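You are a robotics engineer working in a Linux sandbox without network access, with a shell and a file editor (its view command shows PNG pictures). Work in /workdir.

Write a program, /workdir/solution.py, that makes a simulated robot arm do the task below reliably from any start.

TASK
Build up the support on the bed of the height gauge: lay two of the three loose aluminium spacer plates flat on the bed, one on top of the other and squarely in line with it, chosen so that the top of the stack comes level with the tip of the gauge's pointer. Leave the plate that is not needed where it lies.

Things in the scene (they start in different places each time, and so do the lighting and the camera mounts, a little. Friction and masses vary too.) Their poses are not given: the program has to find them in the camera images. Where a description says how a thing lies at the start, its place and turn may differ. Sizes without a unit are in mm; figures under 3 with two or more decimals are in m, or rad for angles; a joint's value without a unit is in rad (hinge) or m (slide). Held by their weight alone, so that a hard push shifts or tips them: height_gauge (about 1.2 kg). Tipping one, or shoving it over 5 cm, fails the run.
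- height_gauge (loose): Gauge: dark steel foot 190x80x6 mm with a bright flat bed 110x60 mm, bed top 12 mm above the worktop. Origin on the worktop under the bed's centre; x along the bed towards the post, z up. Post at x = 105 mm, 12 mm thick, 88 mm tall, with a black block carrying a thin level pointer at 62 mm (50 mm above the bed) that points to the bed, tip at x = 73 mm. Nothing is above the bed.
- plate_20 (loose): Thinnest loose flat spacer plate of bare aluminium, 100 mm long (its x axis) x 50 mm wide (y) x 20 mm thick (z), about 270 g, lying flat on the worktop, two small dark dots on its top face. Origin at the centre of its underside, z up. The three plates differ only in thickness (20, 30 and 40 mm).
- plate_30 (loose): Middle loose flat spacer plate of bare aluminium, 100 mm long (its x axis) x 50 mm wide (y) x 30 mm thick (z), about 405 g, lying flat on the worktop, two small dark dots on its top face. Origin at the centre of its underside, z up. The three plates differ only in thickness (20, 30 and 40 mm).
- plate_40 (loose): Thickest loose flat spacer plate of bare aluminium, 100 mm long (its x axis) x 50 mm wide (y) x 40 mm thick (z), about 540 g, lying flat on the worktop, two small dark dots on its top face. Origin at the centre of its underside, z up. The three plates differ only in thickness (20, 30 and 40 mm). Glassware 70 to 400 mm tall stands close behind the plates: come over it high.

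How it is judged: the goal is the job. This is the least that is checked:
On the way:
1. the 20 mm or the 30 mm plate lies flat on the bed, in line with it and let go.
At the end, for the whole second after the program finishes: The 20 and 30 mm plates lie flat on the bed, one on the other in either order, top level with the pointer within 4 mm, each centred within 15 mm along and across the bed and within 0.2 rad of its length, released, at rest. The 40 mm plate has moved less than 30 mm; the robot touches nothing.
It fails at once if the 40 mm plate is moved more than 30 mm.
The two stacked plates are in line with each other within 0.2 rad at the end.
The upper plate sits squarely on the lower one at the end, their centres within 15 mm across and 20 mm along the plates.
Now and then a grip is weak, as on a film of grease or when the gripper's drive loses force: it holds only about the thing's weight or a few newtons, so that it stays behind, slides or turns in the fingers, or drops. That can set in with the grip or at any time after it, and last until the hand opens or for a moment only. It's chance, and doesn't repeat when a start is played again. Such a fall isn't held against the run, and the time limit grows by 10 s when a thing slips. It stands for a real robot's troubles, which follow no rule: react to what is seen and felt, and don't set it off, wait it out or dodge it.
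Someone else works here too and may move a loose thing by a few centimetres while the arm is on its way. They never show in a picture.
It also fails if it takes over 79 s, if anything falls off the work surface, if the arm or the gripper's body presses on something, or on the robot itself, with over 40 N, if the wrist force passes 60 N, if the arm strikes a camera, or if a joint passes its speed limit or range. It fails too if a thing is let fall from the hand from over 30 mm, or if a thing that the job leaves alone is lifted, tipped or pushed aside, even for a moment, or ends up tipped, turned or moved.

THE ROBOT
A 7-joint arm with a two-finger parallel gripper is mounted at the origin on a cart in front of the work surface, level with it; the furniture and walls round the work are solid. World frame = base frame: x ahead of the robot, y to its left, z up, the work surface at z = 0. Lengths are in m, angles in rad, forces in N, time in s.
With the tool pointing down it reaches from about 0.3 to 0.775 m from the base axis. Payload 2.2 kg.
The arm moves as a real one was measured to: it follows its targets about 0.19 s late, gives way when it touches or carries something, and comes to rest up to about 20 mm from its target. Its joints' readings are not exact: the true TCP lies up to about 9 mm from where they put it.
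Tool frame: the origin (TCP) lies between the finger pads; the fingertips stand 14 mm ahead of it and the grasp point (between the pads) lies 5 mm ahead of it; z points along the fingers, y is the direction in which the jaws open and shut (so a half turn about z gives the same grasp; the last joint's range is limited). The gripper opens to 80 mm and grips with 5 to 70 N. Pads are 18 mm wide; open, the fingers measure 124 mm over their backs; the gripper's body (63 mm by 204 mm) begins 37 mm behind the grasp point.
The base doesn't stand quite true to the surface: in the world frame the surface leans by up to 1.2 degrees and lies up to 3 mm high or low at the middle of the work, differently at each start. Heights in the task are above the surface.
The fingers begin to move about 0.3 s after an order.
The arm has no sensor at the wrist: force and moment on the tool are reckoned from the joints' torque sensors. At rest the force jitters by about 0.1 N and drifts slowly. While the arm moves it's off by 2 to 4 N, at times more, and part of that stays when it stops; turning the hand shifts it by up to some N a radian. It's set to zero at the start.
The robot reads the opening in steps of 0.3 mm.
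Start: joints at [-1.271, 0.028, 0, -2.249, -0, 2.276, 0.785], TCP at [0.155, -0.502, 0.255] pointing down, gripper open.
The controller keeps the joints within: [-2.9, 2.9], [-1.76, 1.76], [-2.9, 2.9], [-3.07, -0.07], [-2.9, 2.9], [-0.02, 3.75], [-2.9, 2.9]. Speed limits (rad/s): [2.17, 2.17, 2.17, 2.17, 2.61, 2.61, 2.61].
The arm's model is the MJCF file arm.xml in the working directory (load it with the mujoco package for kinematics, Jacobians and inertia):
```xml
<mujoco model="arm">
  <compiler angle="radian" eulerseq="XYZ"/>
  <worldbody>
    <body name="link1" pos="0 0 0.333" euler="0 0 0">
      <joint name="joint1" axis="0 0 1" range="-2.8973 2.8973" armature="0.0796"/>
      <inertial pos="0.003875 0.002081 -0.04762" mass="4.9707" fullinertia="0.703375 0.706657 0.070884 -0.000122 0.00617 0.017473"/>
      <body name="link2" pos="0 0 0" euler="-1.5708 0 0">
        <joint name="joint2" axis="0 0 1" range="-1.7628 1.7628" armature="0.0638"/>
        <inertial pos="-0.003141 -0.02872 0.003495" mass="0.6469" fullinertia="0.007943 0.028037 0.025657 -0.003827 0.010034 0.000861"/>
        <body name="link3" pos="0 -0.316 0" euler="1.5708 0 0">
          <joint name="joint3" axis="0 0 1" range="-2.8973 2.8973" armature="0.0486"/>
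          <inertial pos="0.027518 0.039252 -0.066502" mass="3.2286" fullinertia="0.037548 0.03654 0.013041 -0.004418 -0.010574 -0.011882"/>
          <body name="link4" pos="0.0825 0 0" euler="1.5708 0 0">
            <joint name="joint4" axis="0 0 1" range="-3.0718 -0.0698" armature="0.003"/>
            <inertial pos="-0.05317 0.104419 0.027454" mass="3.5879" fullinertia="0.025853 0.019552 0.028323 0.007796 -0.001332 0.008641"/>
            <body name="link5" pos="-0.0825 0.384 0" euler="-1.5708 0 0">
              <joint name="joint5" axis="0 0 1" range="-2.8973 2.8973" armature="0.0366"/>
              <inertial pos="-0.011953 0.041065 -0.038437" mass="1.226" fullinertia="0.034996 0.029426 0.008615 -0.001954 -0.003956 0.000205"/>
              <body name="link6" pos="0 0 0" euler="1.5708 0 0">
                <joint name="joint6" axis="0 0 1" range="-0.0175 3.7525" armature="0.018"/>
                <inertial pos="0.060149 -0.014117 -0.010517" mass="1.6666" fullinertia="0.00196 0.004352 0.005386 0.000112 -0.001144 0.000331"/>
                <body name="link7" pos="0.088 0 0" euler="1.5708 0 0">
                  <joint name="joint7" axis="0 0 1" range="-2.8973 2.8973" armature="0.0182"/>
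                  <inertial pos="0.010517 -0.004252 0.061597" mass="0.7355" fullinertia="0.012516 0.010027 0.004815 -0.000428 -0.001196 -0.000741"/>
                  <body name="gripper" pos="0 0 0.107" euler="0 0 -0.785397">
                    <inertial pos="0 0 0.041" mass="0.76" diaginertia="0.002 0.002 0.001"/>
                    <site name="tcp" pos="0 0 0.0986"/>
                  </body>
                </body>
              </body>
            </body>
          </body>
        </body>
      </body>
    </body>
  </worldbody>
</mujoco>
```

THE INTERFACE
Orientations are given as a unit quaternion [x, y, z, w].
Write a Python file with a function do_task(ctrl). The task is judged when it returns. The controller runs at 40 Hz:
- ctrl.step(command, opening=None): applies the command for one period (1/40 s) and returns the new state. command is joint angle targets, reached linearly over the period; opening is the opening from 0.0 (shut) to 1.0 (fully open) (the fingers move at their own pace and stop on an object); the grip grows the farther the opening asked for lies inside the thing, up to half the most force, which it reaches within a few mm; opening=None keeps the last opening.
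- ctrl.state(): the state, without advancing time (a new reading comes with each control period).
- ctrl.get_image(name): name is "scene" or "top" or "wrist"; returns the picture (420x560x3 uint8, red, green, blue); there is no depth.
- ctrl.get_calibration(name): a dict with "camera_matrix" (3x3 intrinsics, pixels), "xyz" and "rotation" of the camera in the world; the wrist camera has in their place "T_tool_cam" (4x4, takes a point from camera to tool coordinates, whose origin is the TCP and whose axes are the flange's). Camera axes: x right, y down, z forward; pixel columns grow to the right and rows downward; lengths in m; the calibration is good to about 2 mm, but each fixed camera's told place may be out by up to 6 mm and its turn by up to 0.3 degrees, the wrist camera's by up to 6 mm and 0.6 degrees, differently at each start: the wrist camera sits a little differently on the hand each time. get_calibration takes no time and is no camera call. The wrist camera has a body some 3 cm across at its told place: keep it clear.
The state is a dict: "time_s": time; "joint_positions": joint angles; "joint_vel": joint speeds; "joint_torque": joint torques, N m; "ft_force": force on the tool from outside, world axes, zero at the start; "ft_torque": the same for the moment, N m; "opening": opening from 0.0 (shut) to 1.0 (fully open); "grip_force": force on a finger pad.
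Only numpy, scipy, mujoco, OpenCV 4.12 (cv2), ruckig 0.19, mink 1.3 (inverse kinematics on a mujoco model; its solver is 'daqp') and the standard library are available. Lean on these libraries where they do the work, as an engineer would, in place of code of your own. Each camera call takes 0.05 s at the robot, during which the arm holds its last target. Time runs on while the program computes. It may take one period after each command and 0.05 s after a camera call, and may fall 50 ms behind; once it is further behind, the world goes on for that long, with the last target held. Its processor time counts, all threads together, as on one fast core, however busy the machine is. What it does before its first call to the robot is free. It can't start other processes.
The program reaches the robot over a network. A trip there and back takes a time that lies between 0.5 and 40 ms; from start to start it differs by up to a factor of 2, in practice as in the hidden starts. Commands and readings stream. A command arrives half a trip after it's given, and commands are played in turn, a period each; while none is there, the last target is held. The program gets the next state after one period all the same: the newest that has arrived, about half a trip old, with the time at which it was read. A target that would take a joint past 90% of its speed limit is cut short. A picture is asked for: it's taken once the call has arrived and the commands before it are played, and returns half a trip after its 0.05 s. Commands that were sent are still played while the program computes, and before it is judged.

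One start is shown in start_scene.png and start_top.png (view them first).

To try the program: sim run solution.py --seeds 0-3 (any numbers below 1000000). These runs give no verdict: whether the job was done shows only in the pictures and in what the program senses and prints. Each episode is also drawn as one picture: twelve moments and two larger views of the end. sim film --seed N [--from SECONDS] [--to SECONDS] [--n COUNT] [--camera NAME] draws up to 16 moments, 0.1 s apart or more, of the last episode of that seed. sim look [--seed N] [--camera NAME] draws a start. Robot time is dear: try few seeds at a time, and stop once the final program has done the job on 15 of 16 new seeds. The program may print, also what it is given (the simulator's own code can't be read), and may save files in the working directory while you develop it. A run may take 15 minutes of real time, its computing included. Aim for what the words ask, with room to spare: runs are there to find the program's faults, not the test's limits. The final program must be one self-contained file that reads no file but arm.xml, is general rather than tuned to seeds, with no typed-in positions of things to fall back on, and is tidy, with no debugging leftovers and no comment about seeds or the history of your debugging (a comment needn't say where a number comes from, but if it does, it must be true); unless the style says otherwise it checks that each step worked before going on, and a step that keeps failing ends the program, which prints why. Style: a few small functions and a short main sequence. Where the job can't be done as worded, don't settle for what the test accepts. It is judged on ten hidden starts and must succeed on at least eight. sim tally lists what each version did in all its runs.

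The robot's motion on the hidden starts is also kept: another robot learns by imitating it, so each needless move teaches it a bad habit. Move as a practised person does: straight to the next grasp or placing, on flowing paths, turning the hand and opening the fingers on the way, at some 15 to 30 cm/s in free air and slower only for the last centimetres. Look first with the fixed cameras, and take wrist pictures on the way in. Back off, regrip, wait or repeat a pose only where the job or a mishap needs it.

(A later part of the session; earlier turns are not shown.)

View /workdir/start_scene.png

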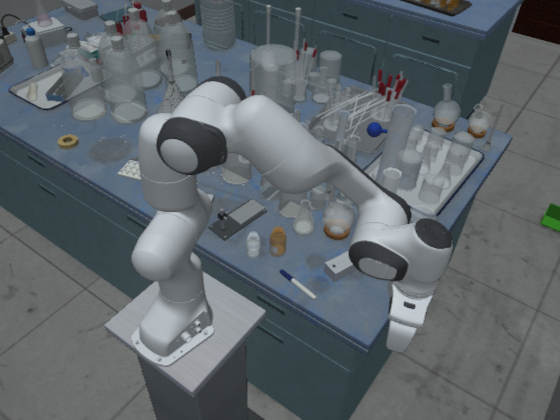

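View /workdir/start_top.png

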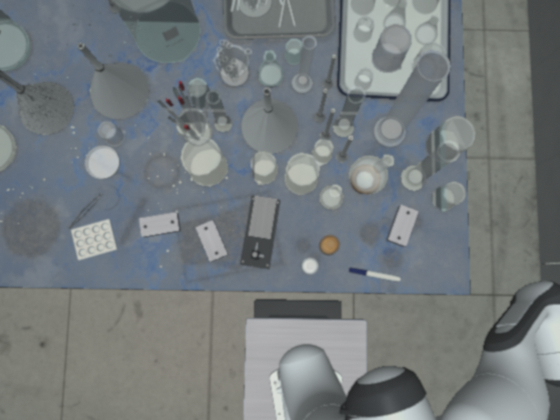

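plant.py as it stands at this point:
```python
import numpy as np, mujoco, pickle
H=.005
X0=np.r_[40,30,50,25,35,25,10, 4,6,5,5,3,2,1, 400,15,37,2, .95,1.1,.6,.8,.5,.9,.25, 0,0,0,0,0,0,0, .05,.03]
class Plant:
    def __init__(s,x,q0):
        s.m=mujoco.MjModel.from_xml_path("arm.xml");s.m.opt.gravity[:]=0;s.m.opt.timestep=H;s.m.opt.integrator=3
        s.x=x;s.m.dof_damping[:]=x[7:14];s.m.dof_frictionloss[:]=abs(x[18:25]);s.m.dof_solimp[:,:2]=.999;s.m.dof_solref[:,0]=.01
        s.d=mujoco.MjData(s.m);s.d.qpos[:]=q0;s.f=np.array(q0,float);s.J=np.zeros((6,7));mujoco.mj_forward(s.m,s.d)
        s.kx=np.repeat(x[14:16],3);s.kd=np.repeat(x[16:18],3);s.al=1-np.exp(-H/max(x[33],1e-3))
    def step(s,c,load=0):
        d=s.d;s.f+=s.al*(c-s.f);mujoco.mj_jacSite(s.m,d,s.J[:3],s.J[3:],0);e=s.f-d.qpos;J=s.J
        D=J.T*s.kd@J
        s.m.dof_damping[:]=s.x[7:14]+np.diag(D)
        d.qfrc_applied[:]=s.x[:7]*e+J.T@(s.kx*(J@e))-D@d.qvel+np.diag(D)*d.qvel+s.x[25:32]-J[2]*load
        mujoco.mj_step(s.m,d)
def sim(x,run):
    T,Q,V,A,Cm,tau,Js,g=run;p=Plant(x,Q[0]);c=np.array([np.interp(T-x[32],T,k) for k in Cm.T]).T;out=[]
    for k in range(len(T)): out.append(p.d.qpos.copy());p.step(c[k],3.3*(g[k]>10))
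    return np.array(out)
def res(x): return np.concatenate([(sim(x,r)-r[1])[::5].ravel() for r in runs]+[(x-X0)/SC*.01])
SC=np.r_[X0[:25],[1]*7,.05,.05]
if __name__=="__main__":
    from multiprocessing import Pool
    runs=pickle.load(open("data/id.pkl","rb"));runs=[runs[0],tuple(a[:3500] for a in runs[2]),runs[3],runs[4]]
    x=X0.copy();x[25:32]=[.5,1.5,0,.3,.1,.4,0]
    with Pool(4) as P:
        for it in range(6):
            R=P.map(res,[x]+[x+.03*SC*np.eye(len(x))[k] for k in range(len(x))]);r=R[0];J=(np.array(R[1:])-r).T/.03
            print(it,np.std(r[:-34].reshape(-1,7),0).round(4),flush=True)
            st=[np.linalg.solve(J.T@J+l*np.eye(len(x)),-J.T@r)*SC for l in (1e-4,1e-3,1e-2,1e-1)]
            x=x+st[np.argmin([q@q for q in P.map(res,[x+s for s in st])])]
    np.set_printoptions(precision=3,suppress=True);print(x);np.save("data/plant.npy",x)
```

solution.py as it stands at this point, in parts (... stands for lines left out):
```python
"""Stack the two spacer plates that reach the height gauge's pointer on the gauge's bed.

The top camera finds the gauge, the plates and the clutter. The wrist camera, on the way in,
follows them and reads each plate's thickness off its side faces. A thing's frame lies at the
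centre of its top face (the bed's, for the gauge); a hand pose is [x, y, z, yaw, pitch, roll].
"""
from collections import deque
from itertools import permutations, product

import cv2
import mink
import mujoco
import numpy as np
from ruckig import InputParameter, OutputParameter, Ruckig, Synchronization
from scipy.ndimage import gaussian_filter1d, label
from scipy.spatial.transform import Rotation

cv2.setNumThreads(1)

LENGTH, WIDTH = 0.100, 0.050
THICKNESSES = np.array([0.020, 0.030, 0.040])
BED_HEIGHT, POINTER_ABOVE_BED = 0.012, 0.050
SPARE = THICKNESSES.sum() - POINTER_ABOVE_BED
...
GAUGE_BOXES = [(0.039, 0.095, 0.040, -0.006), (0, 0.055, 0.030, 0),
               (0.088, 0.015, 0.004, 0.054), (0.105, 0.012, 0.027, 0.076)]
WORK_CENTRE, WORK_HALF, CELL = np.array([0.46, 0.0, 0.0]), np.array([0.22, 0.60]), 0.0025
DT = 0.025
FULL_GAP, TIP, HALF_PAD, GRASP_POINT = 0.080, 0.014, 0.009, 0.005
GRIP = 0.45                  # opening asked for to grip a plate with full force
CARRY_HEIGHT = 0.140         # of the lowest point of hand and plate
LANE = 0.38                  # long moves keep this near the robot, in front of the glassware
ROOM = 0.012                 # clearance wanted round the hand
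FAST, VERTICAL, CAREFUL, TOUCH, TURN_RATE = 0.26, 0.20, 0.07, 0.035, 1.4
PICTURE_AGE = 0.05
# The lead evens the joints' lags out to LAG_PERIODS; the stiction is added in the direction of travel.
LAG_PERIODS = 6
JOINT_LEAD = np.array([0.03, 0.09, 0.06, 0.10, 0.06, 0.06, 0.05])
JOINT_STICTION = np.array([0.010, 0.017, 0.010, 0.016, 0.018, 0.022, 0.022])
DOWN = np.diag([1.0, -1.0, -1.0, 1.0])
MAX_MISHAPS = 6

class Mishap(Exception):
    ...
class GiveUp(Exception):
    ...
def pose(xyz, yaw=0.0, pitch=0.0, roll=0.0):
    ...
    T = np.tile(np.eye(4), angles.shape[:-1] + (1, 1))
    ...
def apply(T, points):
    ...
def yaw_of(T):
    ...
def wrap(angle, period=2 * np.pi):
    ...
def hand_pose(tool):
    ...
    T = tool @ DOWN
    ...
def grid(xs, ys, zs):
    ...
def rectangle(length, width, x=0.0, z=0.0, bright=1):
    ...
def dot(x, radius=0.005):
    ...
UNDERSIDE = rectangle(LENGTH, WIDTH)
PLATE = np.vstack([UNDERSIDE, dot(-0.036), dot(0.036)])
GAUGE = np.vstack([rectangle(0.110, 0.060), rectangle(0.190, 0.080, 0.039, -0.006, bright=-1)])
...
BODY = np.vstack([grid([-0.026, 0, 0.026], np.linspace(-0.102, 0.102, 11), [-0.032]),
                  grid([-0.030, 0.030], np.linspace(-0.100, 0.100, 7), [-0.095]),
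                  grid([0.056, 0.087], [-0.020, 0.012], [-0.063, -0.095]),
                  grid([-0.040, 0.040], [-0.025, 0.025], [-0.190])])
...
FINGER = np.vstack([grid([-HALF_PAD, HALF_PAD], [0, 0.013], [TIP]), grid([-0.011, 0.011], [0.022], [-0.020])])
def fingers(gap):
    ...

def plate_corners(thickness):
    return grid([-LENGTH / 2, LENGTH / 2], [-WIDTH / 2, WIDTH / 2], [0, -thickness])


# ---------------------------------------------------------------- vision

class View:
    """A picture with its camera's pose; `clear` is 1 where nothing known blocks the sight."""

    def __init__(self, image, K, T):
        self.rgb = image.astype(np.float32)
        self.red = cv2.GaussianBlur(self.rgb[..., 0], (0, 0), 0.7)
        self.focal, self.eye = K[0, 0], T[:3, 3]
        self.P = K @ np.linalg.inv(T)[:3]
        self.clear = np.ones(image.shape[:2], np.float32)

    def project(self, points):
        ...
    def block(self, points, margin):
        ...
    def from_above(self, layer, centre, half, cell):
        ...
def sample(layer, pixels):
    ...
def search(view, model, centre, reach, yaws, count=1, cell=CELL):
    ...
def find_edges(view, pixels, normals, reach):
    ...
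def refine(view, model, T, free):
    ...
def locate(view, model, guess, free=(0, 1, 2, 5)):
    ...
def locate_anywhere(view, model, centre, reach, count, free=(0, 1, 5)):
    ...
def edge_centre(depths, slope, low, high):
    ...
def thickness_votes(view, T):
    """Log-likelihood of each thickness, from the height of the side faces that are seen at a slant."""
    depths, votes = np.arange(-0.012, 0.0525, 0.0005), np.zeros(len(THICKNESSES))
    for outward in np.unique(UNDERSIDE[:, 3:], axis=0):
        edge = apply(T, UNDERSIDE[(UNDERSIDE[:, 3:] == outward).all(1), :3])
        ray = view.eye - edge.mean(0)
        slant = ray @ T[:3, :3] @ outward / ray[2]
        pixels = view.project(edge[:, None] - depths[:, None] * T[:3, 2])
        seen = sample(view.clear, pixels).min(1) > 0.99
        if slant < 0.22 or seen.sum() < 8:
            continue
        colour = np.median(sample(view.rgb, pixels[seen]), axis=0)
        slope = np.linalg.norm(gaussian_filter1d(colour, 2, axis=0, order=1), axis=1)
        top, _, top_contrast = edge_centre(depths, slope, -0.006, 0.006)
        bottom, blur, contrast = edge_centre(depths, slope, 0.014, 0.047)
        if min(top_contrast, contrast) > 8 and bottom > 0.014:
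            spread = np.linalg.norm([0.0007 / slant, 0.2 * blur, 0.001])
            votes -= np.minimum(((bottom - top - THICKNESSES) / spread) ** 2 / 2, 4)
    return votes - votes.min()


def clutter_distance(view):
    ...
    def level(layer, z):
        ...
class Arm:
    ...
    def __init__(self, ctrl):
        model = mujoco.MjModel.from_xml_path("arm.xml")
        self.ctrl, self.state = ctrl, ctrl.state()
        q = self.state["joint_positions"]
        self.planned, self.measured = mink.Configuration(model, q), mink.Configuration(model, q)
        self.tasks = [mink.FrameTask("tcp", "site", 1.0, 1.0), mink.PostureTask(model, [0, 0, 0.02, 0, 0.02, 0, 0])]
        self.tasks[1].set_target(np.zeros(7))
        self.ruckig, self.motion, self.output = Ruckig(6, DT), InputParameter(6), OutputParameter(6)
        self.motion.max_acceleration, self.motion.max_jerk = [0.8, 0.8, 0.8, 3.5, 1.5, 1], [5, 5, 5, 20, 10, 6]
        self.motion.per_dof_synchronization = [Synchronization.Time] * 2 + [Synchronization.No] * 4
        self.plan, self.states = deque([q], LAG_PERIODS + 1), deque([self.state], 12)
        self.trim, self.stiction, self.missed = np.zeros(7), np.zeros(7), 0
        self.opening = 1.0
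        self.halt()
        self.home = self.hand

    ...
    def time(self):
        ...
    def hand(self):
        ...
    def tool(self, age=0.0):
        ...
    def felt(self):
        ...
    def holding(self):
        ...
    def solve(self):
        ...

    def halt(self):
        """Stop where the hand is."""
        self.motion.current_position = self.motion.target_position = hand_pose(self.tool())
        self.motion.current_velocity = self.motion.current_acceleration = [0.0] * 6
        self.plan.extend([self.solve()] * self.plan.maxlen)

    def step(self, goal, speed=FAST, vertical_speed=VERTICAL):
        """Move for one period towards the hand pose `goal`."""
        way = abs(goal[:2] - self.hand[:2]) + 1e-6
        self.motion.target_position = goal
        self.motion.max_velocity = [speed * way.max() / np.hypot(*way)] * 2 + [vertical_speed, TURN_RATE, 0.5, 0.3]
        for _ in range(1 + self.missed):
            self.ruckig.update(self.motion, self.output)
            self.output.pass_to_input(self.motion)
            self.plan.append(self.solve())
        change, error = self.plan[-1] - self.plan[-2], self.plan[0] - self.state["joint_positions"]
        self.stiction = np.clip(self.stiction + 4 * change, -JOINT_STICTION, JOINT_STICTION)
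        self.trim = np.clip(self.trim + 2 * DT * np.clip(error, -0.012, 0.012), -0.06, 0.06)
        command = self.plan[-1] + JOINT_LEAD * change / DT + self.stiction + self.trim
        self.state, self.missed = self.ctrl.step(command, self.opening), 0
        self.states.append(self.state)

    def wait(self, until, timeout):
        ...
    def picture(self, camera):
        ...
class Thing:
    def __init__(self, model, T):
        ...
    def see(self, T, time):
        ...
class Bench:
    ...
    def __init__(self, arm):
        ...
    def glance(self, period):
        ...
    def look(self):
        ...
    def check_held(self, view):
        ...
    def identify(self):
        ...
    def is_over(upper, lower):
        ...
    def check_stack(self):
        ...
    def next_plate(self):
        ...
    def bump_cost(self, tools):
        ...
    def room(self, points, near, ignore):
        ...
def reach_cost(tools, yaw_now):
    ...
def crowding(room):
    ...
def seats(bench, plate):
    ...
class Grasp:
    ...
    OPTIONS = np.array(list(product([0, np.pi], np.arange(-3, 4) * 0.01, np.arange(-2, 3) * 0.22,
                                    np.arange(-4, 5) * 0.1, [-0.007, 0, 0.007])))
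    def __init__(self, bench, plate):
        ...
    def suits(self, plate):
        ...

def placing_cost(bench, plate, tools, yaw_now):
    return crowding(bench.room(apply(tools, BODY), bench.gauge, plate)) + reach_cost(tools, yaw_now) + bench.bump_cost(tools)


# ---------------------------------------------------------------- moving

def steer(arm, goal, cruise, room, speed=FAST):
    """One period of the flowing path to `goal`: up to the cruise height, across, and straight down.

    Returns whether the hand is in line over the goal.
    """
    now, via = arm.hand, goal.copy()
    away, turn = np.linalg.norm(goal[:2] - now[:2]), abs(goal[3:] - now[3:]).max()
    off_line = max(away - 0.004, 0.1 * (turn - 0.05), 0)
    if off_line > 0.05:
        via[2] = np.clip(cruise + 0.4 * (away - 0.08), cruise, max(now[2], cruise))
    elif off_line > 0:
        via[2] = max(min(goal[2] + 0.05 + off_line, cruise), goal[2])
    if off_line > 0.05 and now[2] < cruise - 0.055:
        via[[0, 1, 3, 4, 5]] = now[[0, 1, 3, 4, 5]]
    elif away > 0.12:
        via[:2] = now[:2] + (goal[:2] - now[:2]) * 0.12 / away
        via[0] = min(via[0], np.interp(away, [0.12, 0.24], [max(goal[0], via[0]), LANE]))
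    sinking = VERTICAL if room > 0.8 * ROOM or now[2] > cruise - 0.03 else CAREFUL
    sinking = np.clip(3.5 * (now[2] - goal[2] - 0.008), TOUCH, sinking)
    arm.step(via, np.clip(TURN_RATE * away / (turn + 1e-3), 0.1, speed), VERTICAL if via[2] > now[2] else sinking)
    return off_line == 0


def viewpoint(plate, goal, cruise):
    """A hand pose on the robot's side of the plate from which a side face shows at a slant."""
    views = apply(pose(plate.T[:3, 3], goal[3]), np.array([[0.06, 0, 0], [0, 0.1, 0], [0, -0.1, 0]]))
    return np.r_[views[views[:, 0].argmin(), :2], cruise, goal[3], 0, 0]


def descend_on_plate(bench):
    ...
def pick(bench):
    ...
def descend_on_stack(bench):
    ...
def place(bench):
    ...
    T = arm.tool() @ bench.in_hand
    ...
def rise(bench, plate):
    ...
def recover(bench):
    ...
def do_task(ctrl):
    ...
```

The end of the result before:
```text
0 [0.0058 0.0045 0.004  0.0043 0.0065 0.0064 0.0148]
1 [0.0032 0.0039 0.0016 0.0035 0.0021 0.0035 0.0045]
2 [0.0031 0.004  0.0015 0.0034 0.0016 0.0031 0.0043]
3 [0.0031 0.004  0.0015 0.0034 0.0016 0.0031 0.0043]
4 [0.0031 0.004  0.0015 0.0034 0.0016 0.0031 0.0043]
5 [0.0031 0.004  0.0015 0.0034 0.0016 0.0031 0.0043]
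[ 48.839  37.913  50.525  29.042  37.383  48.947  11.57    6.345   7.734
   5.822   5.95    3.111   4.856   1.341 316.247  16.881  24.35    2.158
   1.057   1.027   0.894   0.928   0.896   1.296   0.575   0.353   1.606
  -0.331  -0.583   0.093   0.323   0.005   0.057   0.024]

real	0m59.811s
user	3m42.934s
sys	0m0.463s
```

```bash
cd /workdir; python - <<'E'
s=open("solution.py").read()
s=s.replace("""        self.red = cv2.GaussianBlur(self.rgb[..., 0], (0, 0), 0.7)
""","""        self.light = cv2.LUT(image, LINEAR_LIGHT)     # in which blur does not shift edges
        self.red = cv2.GaussianBlur(self.light[..., 0], (0, 0), 0.7)
""").replace("class View:","LINEAR_LIGHT = (80 * (np.arange(256) / 128) ** 2.2).astype(np.float32)\n\n\nclass View:").replace("sample(view.rgb, pixels[seen])","sample(view.light, pixels[seen])").replace("(b > 2.5)","(b > 2)")
open("solution.py","w").write(s)
E
sed -i 's/view.rgb/view.light/' t10.py; python t10.py | cut -c1-100
```

```text
250799
   1.36 b t30 seen0.74 q1.00/1.00 sl0.59 top 0.2 blur 4.0 c 73 err4  -0.3 err6  -0.3 [-10.  10.] z 2
   1.59 b t30 seen0.81 q1.00/0.99 sl0.45 top 0.0 blur 4.0 c 70 err4   0.0 err6  -2.2 [11. 26.] z 23 
   1.96 b t30 seen1.00 q1.00/1.00 sl0.27 top-0.2 blur 9.0 c 60 err4   0.2 err6  -2.1 [ 9. 15.] z 24 
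  10.13 a t20 seen0.44 q1.00/1.00 sl0.45 top 0.5 blur 3.0 c 49 err4   0.1 err6   3.3 [-35. -59.] z 2
  10.52 a t20 seen0.80 q0.94/0.97 sl0.23 top-0.3 blur 7.0 c 62 err4   0.3 err6  -2.2 [-36.  20.] z 2
243934
   0.38 a t30 seen0.50 q1.00/1.00 sl0.46 top 0.2 blur 4.5 c 84 err4  -3.0 err6   0.4 [-45.  16.] z 2
   0.72 a t30 seen0.69 q1.00/0.98 sl0.83 top 0.1 blur 3.5 c 80 err4  -0.8 err6  -1.3 [-30.  18.] z 2
   0.72 a t30 seen0.69 q1.00/0.98 sl0.46 top 0.2 blur 4.0 c 82 err4  -3.2 err6  -1.1 [-30.  18.] z 2
   1.46 a t30 seen0.65 q1.00/0.98 sl0.45 top 0.0 blur 4.5 c 69 err4  -0.3 err6  -0.0 [-22.   1.] z 2
   1.46 a t30 seen0.65 q1.00/0.98 sl0.17 top 0.5 blur 9.0 c 71 err4  -6.2 err6  -2.2 [-22.   1.] z 2
   6.22 c t40 seen0.48 q1.00/1.02 sl0.70 top-0.2 blur 3.0 c 51 err4   0.1 err6   5.6 [-53. -72.] z 4
   7.71 c t40 seen0.68 q0.82/0.97 sl0.60 top-0.4 blur 3.0 c 47 err4   0.9 err6  -3.3 [-51. -40.] z 3
  10.08 c t40 seen0.34 q1.00/1.00 sl0.65 top-0.4 blur 2.5 c 49 err4  -0.8 err6  -0.1 [-37.  -0.] z 4
  10.29 c t40 seen0.67 q0.98/1.00 sl0.52 top-0.2 blur 3.5 c 59 err4   0.6 err6  -2.9 [-26. -36.] z 3
  10.29 c t40 seen0.67 q0.98/1.00 sl0.27 top-0.5 blur 7.5 c 56 err4   7.7 err6  -0.1 [-26. -36.] z 3
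  10.67 c t40 seen0.93 q1.00/1.02 sl0.23 top-0.1 blur 6.0 c 54 err4   2.6 err6  -4.1 [-27. -37.] z 3
  11.05 c t40 seen0.90 q1.00/0.99 sl0.41 top-0.2 blur 4.5 c 63 err4   0.4 err6  -2.1 [-29. -25.] z 3
  16.50 c t40 seen0.26 q1.00/1.00 sl0.80 top-0.2 blur 3.0 c 45 err4  -0.3 err6  -2.2 [-12. -34.] z 3
  16.86 c t40 seen1.00 q0.94/0.97 sl0.28 top-0.4 blur 7.0 c 45 err4   8.0 err6  -0.1 [-33. -27.] z 3
244920
   1.93 b t40 seen0.50 q0.95/1.02 sl0.24 top 0.1 blur 7.5 c 53 err4  -3.2 err6  -9.0 [ 73. -83.] z 4
   1.93 b t40 seen0.50 q0.95/1.02 sl0.33 top 0.0 blur 5.0 c 13 err4 -11.1 err6  -7.8 [ 73. -83.] z 4
   2.13 b t40 seen0.55 q1.00/1.00 sl0.21 top-1.6 blur21.5 c 57 err4  -2.5 err6  -1.1 [ 7. -5.] z 39 
   3.75 b t40 seen0.89 q0.91/0.96 sl0.41 top-1.3 blur16.5 c 56 err4  -1.7 err6   4.7 [-53.  57.] z 4
   3.98 b t40 seen0.78 q1.00/0.99 sl0.55 top 0.0 blur 3.5 c 48 err4  -0.7 err6  -2.6 [-10. -20.] z 4
   4.38 b t40 seen0.69 q0.92/0.97 sl0.60 top 0.1 blur 6.0 c 48 err4  -1.1 err6   0.2 [-37.   3.] z 4
   5.50 c t20 seen0.48 q0.86/0.93 sl0.27 top 0.1 blur 4.0 c 45 err4  -3.1 err6  -7.7 [55. 96.] z 26 
   5.71 c t20 seen0.59 q0.98/0.98 sl0.23 top-1.3 blur13.5 c 49 err4  -4.1 err6  -3.4 [-6.  1.] z 30 
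   7.08 c t20 seen0.90 q0.94/0.97 sl0.34 top 0.1 blur11.0 c 54 err4  -3.7 err6  -0.8 [-36. -23.] z 3
   7.33 c t20 seen0.89 q0.97/1.01 sl0.40 top 0.3 blur 3.5 c 51 err4  -3.1 err6  -2.9 [-6. -8.] z 29 
  14.96 a t30 seen0.62 q0.84/0.91 sl0.35 top-3.2 blur16.0 c 45 err4  -5.4 err6   1.9 [-15. -82.] z 5
  14.96 a t30 seen0.62 q0.84/0.91 sl0.48 top-2.5 blur12.5 c 49 err4  -4.9 err6  -4.9 [-15. -82.] z 5
  15.18 a t30 seen0.85 q0.96/0.95 sl0.24 top-0.9 blur14.0 c 42 err4  -5.9 err6  -1.1 [-36. -24.] z 4
  15.18 a t30 seen0.85 q0.96/0.95 sl0.38 top-0.3 blur11.5 c 45 err4  -4.6 err6  -2.1 [-36. -24.] z 4
  15.41 a t30 seen1.00 q0.95/0.95 sl0.20 top 2.7 blur25.0 c134 err4 -30.2 err6  -2.1 [-53.   4.] z 4
  16.33 a t30 seen1.00 q0.97/1.00 sl0.47 top 0.7 blur 3.5 c 40 err4  -3.5 err6  -0.5 [-41. -21.] z 4
  16.57 a t30 seen1.00 q0.97/1.00 sl0.46 top 0.8 blur 4.5 c 41 err4  -3.5 err6  -0.7 [-40. -20.] z 4
  16.78 a t30 seen1.00 q0.97/1.00 sl0.42 top 0.7 blur 5.0 c 42 err4  -3.7 err6  -0.5 [-40. -18.] z 4
  17.02 a t30 seen1.00 q0.95/1.00 sl0.39 top 0.7 blur 5.0 c 44 err4  -3.7 err6  -0.1 [-43. -25.] z 4
  17.38 a t30 seen1.00 q1.00/1.00 sl0.37 top 0.8 blur 6.0 c 41 err4  -3.8 err6  -0.3 [-36.  -6.] z 4
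  18.26 a t30 seen0.53 q0.81/0.96 sl0.20 top 0.1 blur 5.0 c 43 err4  -3.7 err6   0.2 [ 32. 182.] z 4
259733
   2.35 a t30 seen0.58 q1.00/1.00 sl0.18 top 0.4 blur13.0 c 40 err4   3.1 err6   2.3 [2. 5.] z 33 32
   3.92 a t30 seen0.93 q1.00/0.99 sl0.26 top 0.0 blur 8.5 c 55 err4  -2.9 err6  -3.7 [15.  8.] z 38 
   4.12 a t30 seen0.88 q1.00/1.00 sl0.38 top-0.2 blur 4.0 c 55 err4  -2.8 err6  -4.0 [16. -2.] z 39 
   4.12 a t30 seen0.88 q1.00/1.00 sl0.17 top 0.2 blur 9.0 c 48 err4  -2.1 err6  -0.4 [16. -2.] z 39 
   4.33 a t30 seen0.89 q1.00/1.00 sl0.37 top-0.2 blur 4.0 c 55 err4  -2.8 err6  -4.1 [14. -7.] z 38 
   4.71 a t30 seen1.00 q1.00/1.00 sl0.29 top 0.1 blur 6.0 c 53 err4  -2.9 err6  -3.1 [5. 2.] z 37 37
  13.75 b t20 seen0.51 q0.96/0.96 sl0.36 top-0.4 blur10.0 c 52 err4  -1.8 err6  -1.5 [  2. -13.] z 2
  13.95 b t20 seen0.60 q1.00/1.00 sl0.28 top-0.2 blur 7.5 c 55 err4  -1.5 err6  -0.4 [  4. -22.] z 2
  14.30 c t40 seen0.45 q0.93/0.90 sl0.32 top-0.1 blur 4.5 c 64 err4  -2.1 err6   8.3 [-45. -50.] z 4
  14.68 c t40 seen0.41 q1.00/1.00 sl0.45 top-0.1 blur 4.0 c 60 err4  -1.5 err6  -0.1 [ -6. -52.] z 4
  17.67 c t40 seen0.41 q0.97/1.00 sl0.48 top-0.2 blur 3.5 c 55 err4  -1.6 err6   1.9 [-22. -56.] z 4
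  18.02 c t40 seen0.42 q0.95/0.97 sl0.59 top-0.1 blur 3.5 c 59 err4  -1.1 err6   3.2 [-35. -63.] z 4
  18.38 c t40 seen0.44 q1.00/1.00 sl0.71 top 0.2 blur 3.0 c 49 err4  -1.2 err6   3.9 [-56. -36.] z 4
235524
   1.33 c t30 seen0.45 q0.95/1.00 sl0.73 top-0.9 blur10.0 c 71 err4  -0.9 err6   6.8 [-57. -99.] z 2
   1.54 c t30 seen0.83 q0.95/0.95 sl0.60 top-0.3 blur 9.5 c 65 err4  -1.1 err6  -0.5 [-38.  -3.] z 2
   1.92 c t30 seen1.00 q0.97/0.98 sl0.44 top 0.1 blur 7.5 c 56 err4  -0.9 err6  -3.2 [-31.  32.] z 2
   3.01 c t30 seen0.93 q0.93/1.01 sl0.21 top 0.1 blur 7.0 c 49 err4   6.3 err6   1.9 [-21.  -0.] z 2
   7.01 b t20 seen0.58 q0.92/0.94 sl0.85 top-0.5 blur 8.0 c 27 err4  -1.1 err6  -1.2 [-48. -33.] z 2
  10.06 b t20 seen0.78 q0.74/0.96 sl0.55 top-1.1 blur10.0 c 27 err4  -2.6 err6   0.8 [-14. -64.] z 3
  10.41 b t20 seen1.00 q0.89/0.90 sl0.34 top-0.1 blur 7.0 c 34 err4  -1.0 err6  -0.8 [-14. -16.] z 2
233165
   0.38 c t30 seen0.47 q1.00/1.00 sl1.09 top 0.5 blur 3.0 c 56 err4  -0.9 err6   1.0 [-42. -26.] z 3
   0.72 c t30 seen0.44 q1.00/1.00 sl1.07 top 0.5 blur 3.0 c 53 err4  -0.5 err6   1.2 [-41. -29.] z 3
   1.46 c t30 seen0.50 q1.00/1.00 sl0.70 top 0.3 blur 3.0 c 49 err4  -0.3 err6   2.1 [-28. -36.] z 3
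   1.82 c t30 seen0.42 q1.00/1.00 sl0.45 top 0.3 blur 4.0 c 48 err4   0.1 err6   4.0 [-32. -35.] z 3
```

```bash
cd /workdir; cat > edlib.py <<'E'
class Ed:
    def __init__(s,f="solution.py"): s.f=f;s.s=open(f).read()
    def rep(s,a,b):
        assert s.s.count(a)==1,(a,s.s.count(a)); s.s=s.s.replace(a,b)
    def between(s,a,b,new):
        i=s.s.index(a);j=s.s.index(b,i) if b else len(s.s); s.s=s.s[:i]+new+s.s[j:]
    def save(s): open(s.f,"w").write(s.s)
E
cat > ed2.py <<'E'
from edlib import Ed
e=Ed()
e.between("# The lead evens","DOWN =",'''# The arm's servo, fitted to recorded motion: springs and dampers at the joints and at the tool.
JOINT_STIFFNESS = np.array([49, 38, 50, 29, 37, 49, 11.6])
JOINT_DAMPING = np.array([6.3, 7.7, 5.8, 6.0, 3.1, 4.9, 1.3])
TOOL_STIFFNESS, TOOL_DAMPING = np.repeat([316, 17], 3), np.repeat([24, 2.2], 3)
JOINT_FRICTION = np.array([1.06, 1.03, 0.89, 0.93, 0.90, 1.30, 0.58])
JOINT_BIAS = np.array([0.35, 1.6, -0.33, -0.58, 0.09, 0.32, 0.0])
DELAY_PERIODS = 3
GA,GD,GF,GS,GE,GI=1.,1.,.9,150,4.,2.5
''')
e.rep("LAG_PERIODS + 1","DELAY_PERIODS + 1")
e.rep("        self.motion.per_dof_synchronization = [Synchronization.Time] * 2 + [Synchronization.No] * 4\n","")
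e.rep("self.trim, self.stiction, self.missed = np.zeros(7), np.zeros(7), 0","self.trim, self.sliding, self.missed, self.load = -JOINT_BIAS, np.zeros(7), 0, 0.0")
e.rep("OutputParameter, Ruckig,","OutputParameter, Ruckig, RuckigError,")
e.between("    def step(self","    def wait",'''    def advance(self):
        """Plan one more period: x and y arrive together, except where that is degenerate, at rest."""
        for level in (Synchronization.Time, Synchronization.No):
            self.motion.per_dof_synchronization = [level] * 2 + [Synchronization.No] * 4
            with suppress(RuckigError):
                self.ruckig.update(self.motion, self.output)
                self.output.pass_to_input(self.motion)
                break
        self.plan.append(self.solve())

    def command(self):
        """The joint targets that make the servo's springs pull the arm along the plan."""
        J = self.planned.get_frame_jacobian("tcp", "site")
        stiffness = np.diag(JOINT_STIFFNESS) + J.T * TOOL_STIFFNESS @ J
        damping = np.diag(JOINT_DAMPING) + J.T * TOOL_DAMPING @ J
        velocity = (self.plan[-1] - self.plan[-2]) / DT
        acceleration = (self.plan[-1] - 2 * self.plan[-2] + self.plan[-3]) / DT ** 2
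        error = np.clip(self.plan[0] - self.state["joint_positions"], -0.012, 0.012)
        self.sliding = np.clip(self.sliding + GS * DT * (velocity + GE * error), -1, 1)
        self.trim = np.clip(self.trim + GI * DT * stiffness @ error, -6, 6)
        torque = (GA * self.planned.get_inertia_matrix() @ acceleration + GD * damping @ velocity
                  + GF * JOINT_FRICTION * self.sliding + self.trim - self.load * J[2])
        return self.plan[-1] + np.linalg.solve(stiffness, torque)

    def step(self, goal, speed=FAST, vertical_speed=VERTICAL):
        """Move for one period towards the hand pose `goal`, making up the periods that a picture took."""
        way = abs(goal[:2] - self.hand[:2]) + 1e-6
        self.motion.target_position = goal
        self.motion.max_velocity = [speed * way.max() / np.hypot(*way)] * 2 + [vertical_speed, TURN_RATE, 0.5, 0.3]
        for _ in range(1 + self.missed):
            self.advance()
        self.state, self.missed = self.ctrl.step(self.command(), self.opening), 0
        self.states.append(self.state)

''')
e.rep("from itertools","from contextlib import suppress\nfrom itertools")
e.between("def steer(","def viewpoint",'''def steer(arm, goal, cruise, room, speed=FAST):
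    """One period of the flowing path to `goal`: up to the cruise height, across, and straight down.

    Returns whether the hand is in line over the goal.
    """
    now, via = arm.hand, goal.copy()
    height, turn = now[2] - goal[2], abs(goal[3:] - now[3:]).max()
    away = np.linalg.norm(goal[:2] - now[:2])
    lagging = np.linalg.norm(goal[:2] - arm.tool()[:2, 3]) - 0.005 if height > 0.028 else 0
    off_line = max(away - 0.004, 0.1 * (turn - 0.05), min(lagging, 0.001), 0)
    if off_line > 0.05:
        via[2] = np.clip(cruise + 0.4 * (away - 0.08), cruise, max(now[2], cruise))
    elif off_line > 0:
        via[2] = max(min(goal[2] + 0.032 + 1.5 * off_line, cruise), goal[2])
    if off_line > 0.05 and now[2] < cruise - 0.055:
        via[[0, 1, 3, 4, 5]] = now[[0, 1, 3, 4, 5]]
    elif away > 0.12:
        via[:2] = now[:2] + (goal[:2] - now[:2]) * 0.12 / away
        via[0] = min(via[0], np.interp(away, [0.12, 0.24], [max(goal[0], via[0]), LANE]))
    sinking = np.clip(3.5 * (height - 0.004), TOUCH, VERTICAL if room > 0.8 * ROOM or height > 0.11 else CAREFUL)
    arm.step(via, np.clip(TURN_RATE * away / (turn + 1e-3), 0.1, speed), VERTICAL if via[2] > now[2] else sinking)
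    return off_line == 0


''')
e.save()
E
python ed2.py; cat > tune.py <<'E'
import numpy as np, solution as S, plant, sys, pickle
from multiprocessing import Pool
x0=np.load("data/plant.npy");Q0=np.array([-1.271,0.034,0,-2.248,0,2.276,.785])
class Fake:
    def __init__(s,x): s.p=plant.Plant(x,Q0);s.c=[Q0]*int(round(x[32]/.005));s.t=0;s.load=0;s.last=Q0;s.log=[]
    def run(s,c,n):
        for k in range(n): s.c.append(s.last+(c-s.last)*(k+1)/n);s.p.step(s.c.pop(0),s.load);s.t+=.005
        s.last=c
    def state(s): return dict(time_s=s.t,joint_positions=s.p.d.qpos.copy(),joint_vel=s.p.d.qvel.copy(),ft_force=np.zeros(3),opening=1,grip_force=0)
    def step(s,c,o): s.run(s.last+np.clip(c-s.last,-.05,.05),5);return s.state()
G=[(.41,-.22,.022,-.5,0,0),(.39,.32,.04,.1,0,0),(.45,.42,.025,.4,0,0),(.41,.32,.06,2.9,0,0),(.33,.42,.022,1.4,0,0),(.52,.42,.035,-.2,-.22,0),(.42,.12,.025,.2,0,0),(.43,-.25,.03,.8,-.22,.02)]
def trial(a):
    par,seed=a
    for k,v in par.items(): setattr(S,k,v)
    r=np.random.default_rng(seed);x=x0*(1+.08*r.normal(size=len(x0)));x[25:32]+=.25*r.normal(size=7)*[1,1,.5,1,.3,.3,.1];x[32]=r.uniform(.045,.07)
    f=Fake(x);arm=S.Arm(f);lat=[];ver=[];reb=[];log=[];lp=0
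    for i,g in enumerate(G):
        g=np.array(g);f.load=arm.load=3.3*(i%2);E=[]
        while True:
            up=S.steer(arm,g,.154,.02);h=arm.hand[2]-g[2];T=arm.tool();log.append((arm.time,arm.hand,arm.plan[-1],arm.state,1))
            if h<.03 and np.hypot(*(arm.hand-g)[:2])<.01: E.append(np.r_[T[:3,3]-g[:3],h])
            if up and h<.003: break
            if (h>.04 or not up) and arm.time-lp>.3:
                f.run(f.last,12);lp=f.t;arm.state=f.state();arm.states.append(arm.state);arm.missed=2
                if h<.12: g[:3]+=r.normal(size=3)*.001
        for k in range(24): arm.step(g);E.append(np.r_[arm.tool()[:3,3]-g[:3],0]);log.append((arm.time,arm.hand,arm.plan[-1],arm.state,1))
        E=np.array(E);lat.append((np.hypot(*E[:-24,:2].T).max(),np.hypot(*E[-24,:2]),np.hypot(*E[-1,:2]),-E[:,2].min(),abs(E[-1,2]),(E[:,2]-np.minimum.accumulate(E[:,2])).max()))
    if par.get("dump") and seed==0: pickle.dump(dict(steps=log,pics=[(0,0,np.zeros((8,8,3),np.uint8))]),open("data/run0.pkl","wb"))
    return np.r_[np.mean(lat,0)*1e3,arm.time]
if __name__=="__main__":
    base=dict(GA=1,GD=1,GF=.9,GS=150,GE=4,GI=2.5,dump=0);base.update(eval(sys.argv[1]))
    with Pool(4) as P:
        for ch in eval(sys.argv[2]):
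            print(ch,np.mean(P.map(trial,[({**base,**ch},s) for s in range(4)]),0).round(2))
E
OMP_NUM_THREADS=1 python tune.py "{}" "[{'dump':1},{'GA':.6},{'GD':.7},{'GF':.7},{'GF':1},{'GS':50},{'GS':400},{'GE':0},{'GE':1.5},{'GE':10},{'GI':1},{'GI':4},{'DELAY_PERIODS':2},{'DELAY_PERIODS':4}]"; python pl.py 0 0 16
```

View /workdir/a.png

```text
{'dump': 1} [ 2.47  0.97  0.83  1.58  1.46  1.15 33.82]
{'GA': 0.6} [ 2.92  1.34  1.03  1.56  1.35  1.86 34.04]
{'GD': 0.7} [ 3.13  1.25  1.16  2.64  2.58  0.35 35.69]
{'GF': 0.7} [ 2.53  0.76  0.75  1.25  1.22  1.   34.36]
{'GF': 1} [ 2.7   1.28  0.91  1.79  1.63  1.36 33.76]
{'GS': 50} [ 3.19  1.35  1.09  0.67  0.67  0.89 34.7 ]
{'GS': 400} [ 2.24  0.87  0.43  1.35  1.19  1.52 33.55]
{'GE': 0} [ 3.12  1.46  1.04  0.63  0.62  1.12 34.41]
{'GE': 1.5} [ 3.17  1.15  0.99  0.68  0.64  1.31 34.24]
{'GE': 10} [ 2.42  0.89  0.68  3.09  2.84  0.98 33.41]
{'GI': 1} [ 2.93  1.25  0.73  1.3   1.23  0.92 33.66]
{'GI': 4} [ 3.98  2.05  1.75  2.1   1.94  1.55 33.32]
{'DELAY_PERIODS': 2} [ 3.07  1.26  0.91  2.28  2.1   1.4  34.9 ]
{'DELAY_PERIODS': 4} [ 2.59  0.96  0.8   0.5   0.48  0.79 32.99]
```

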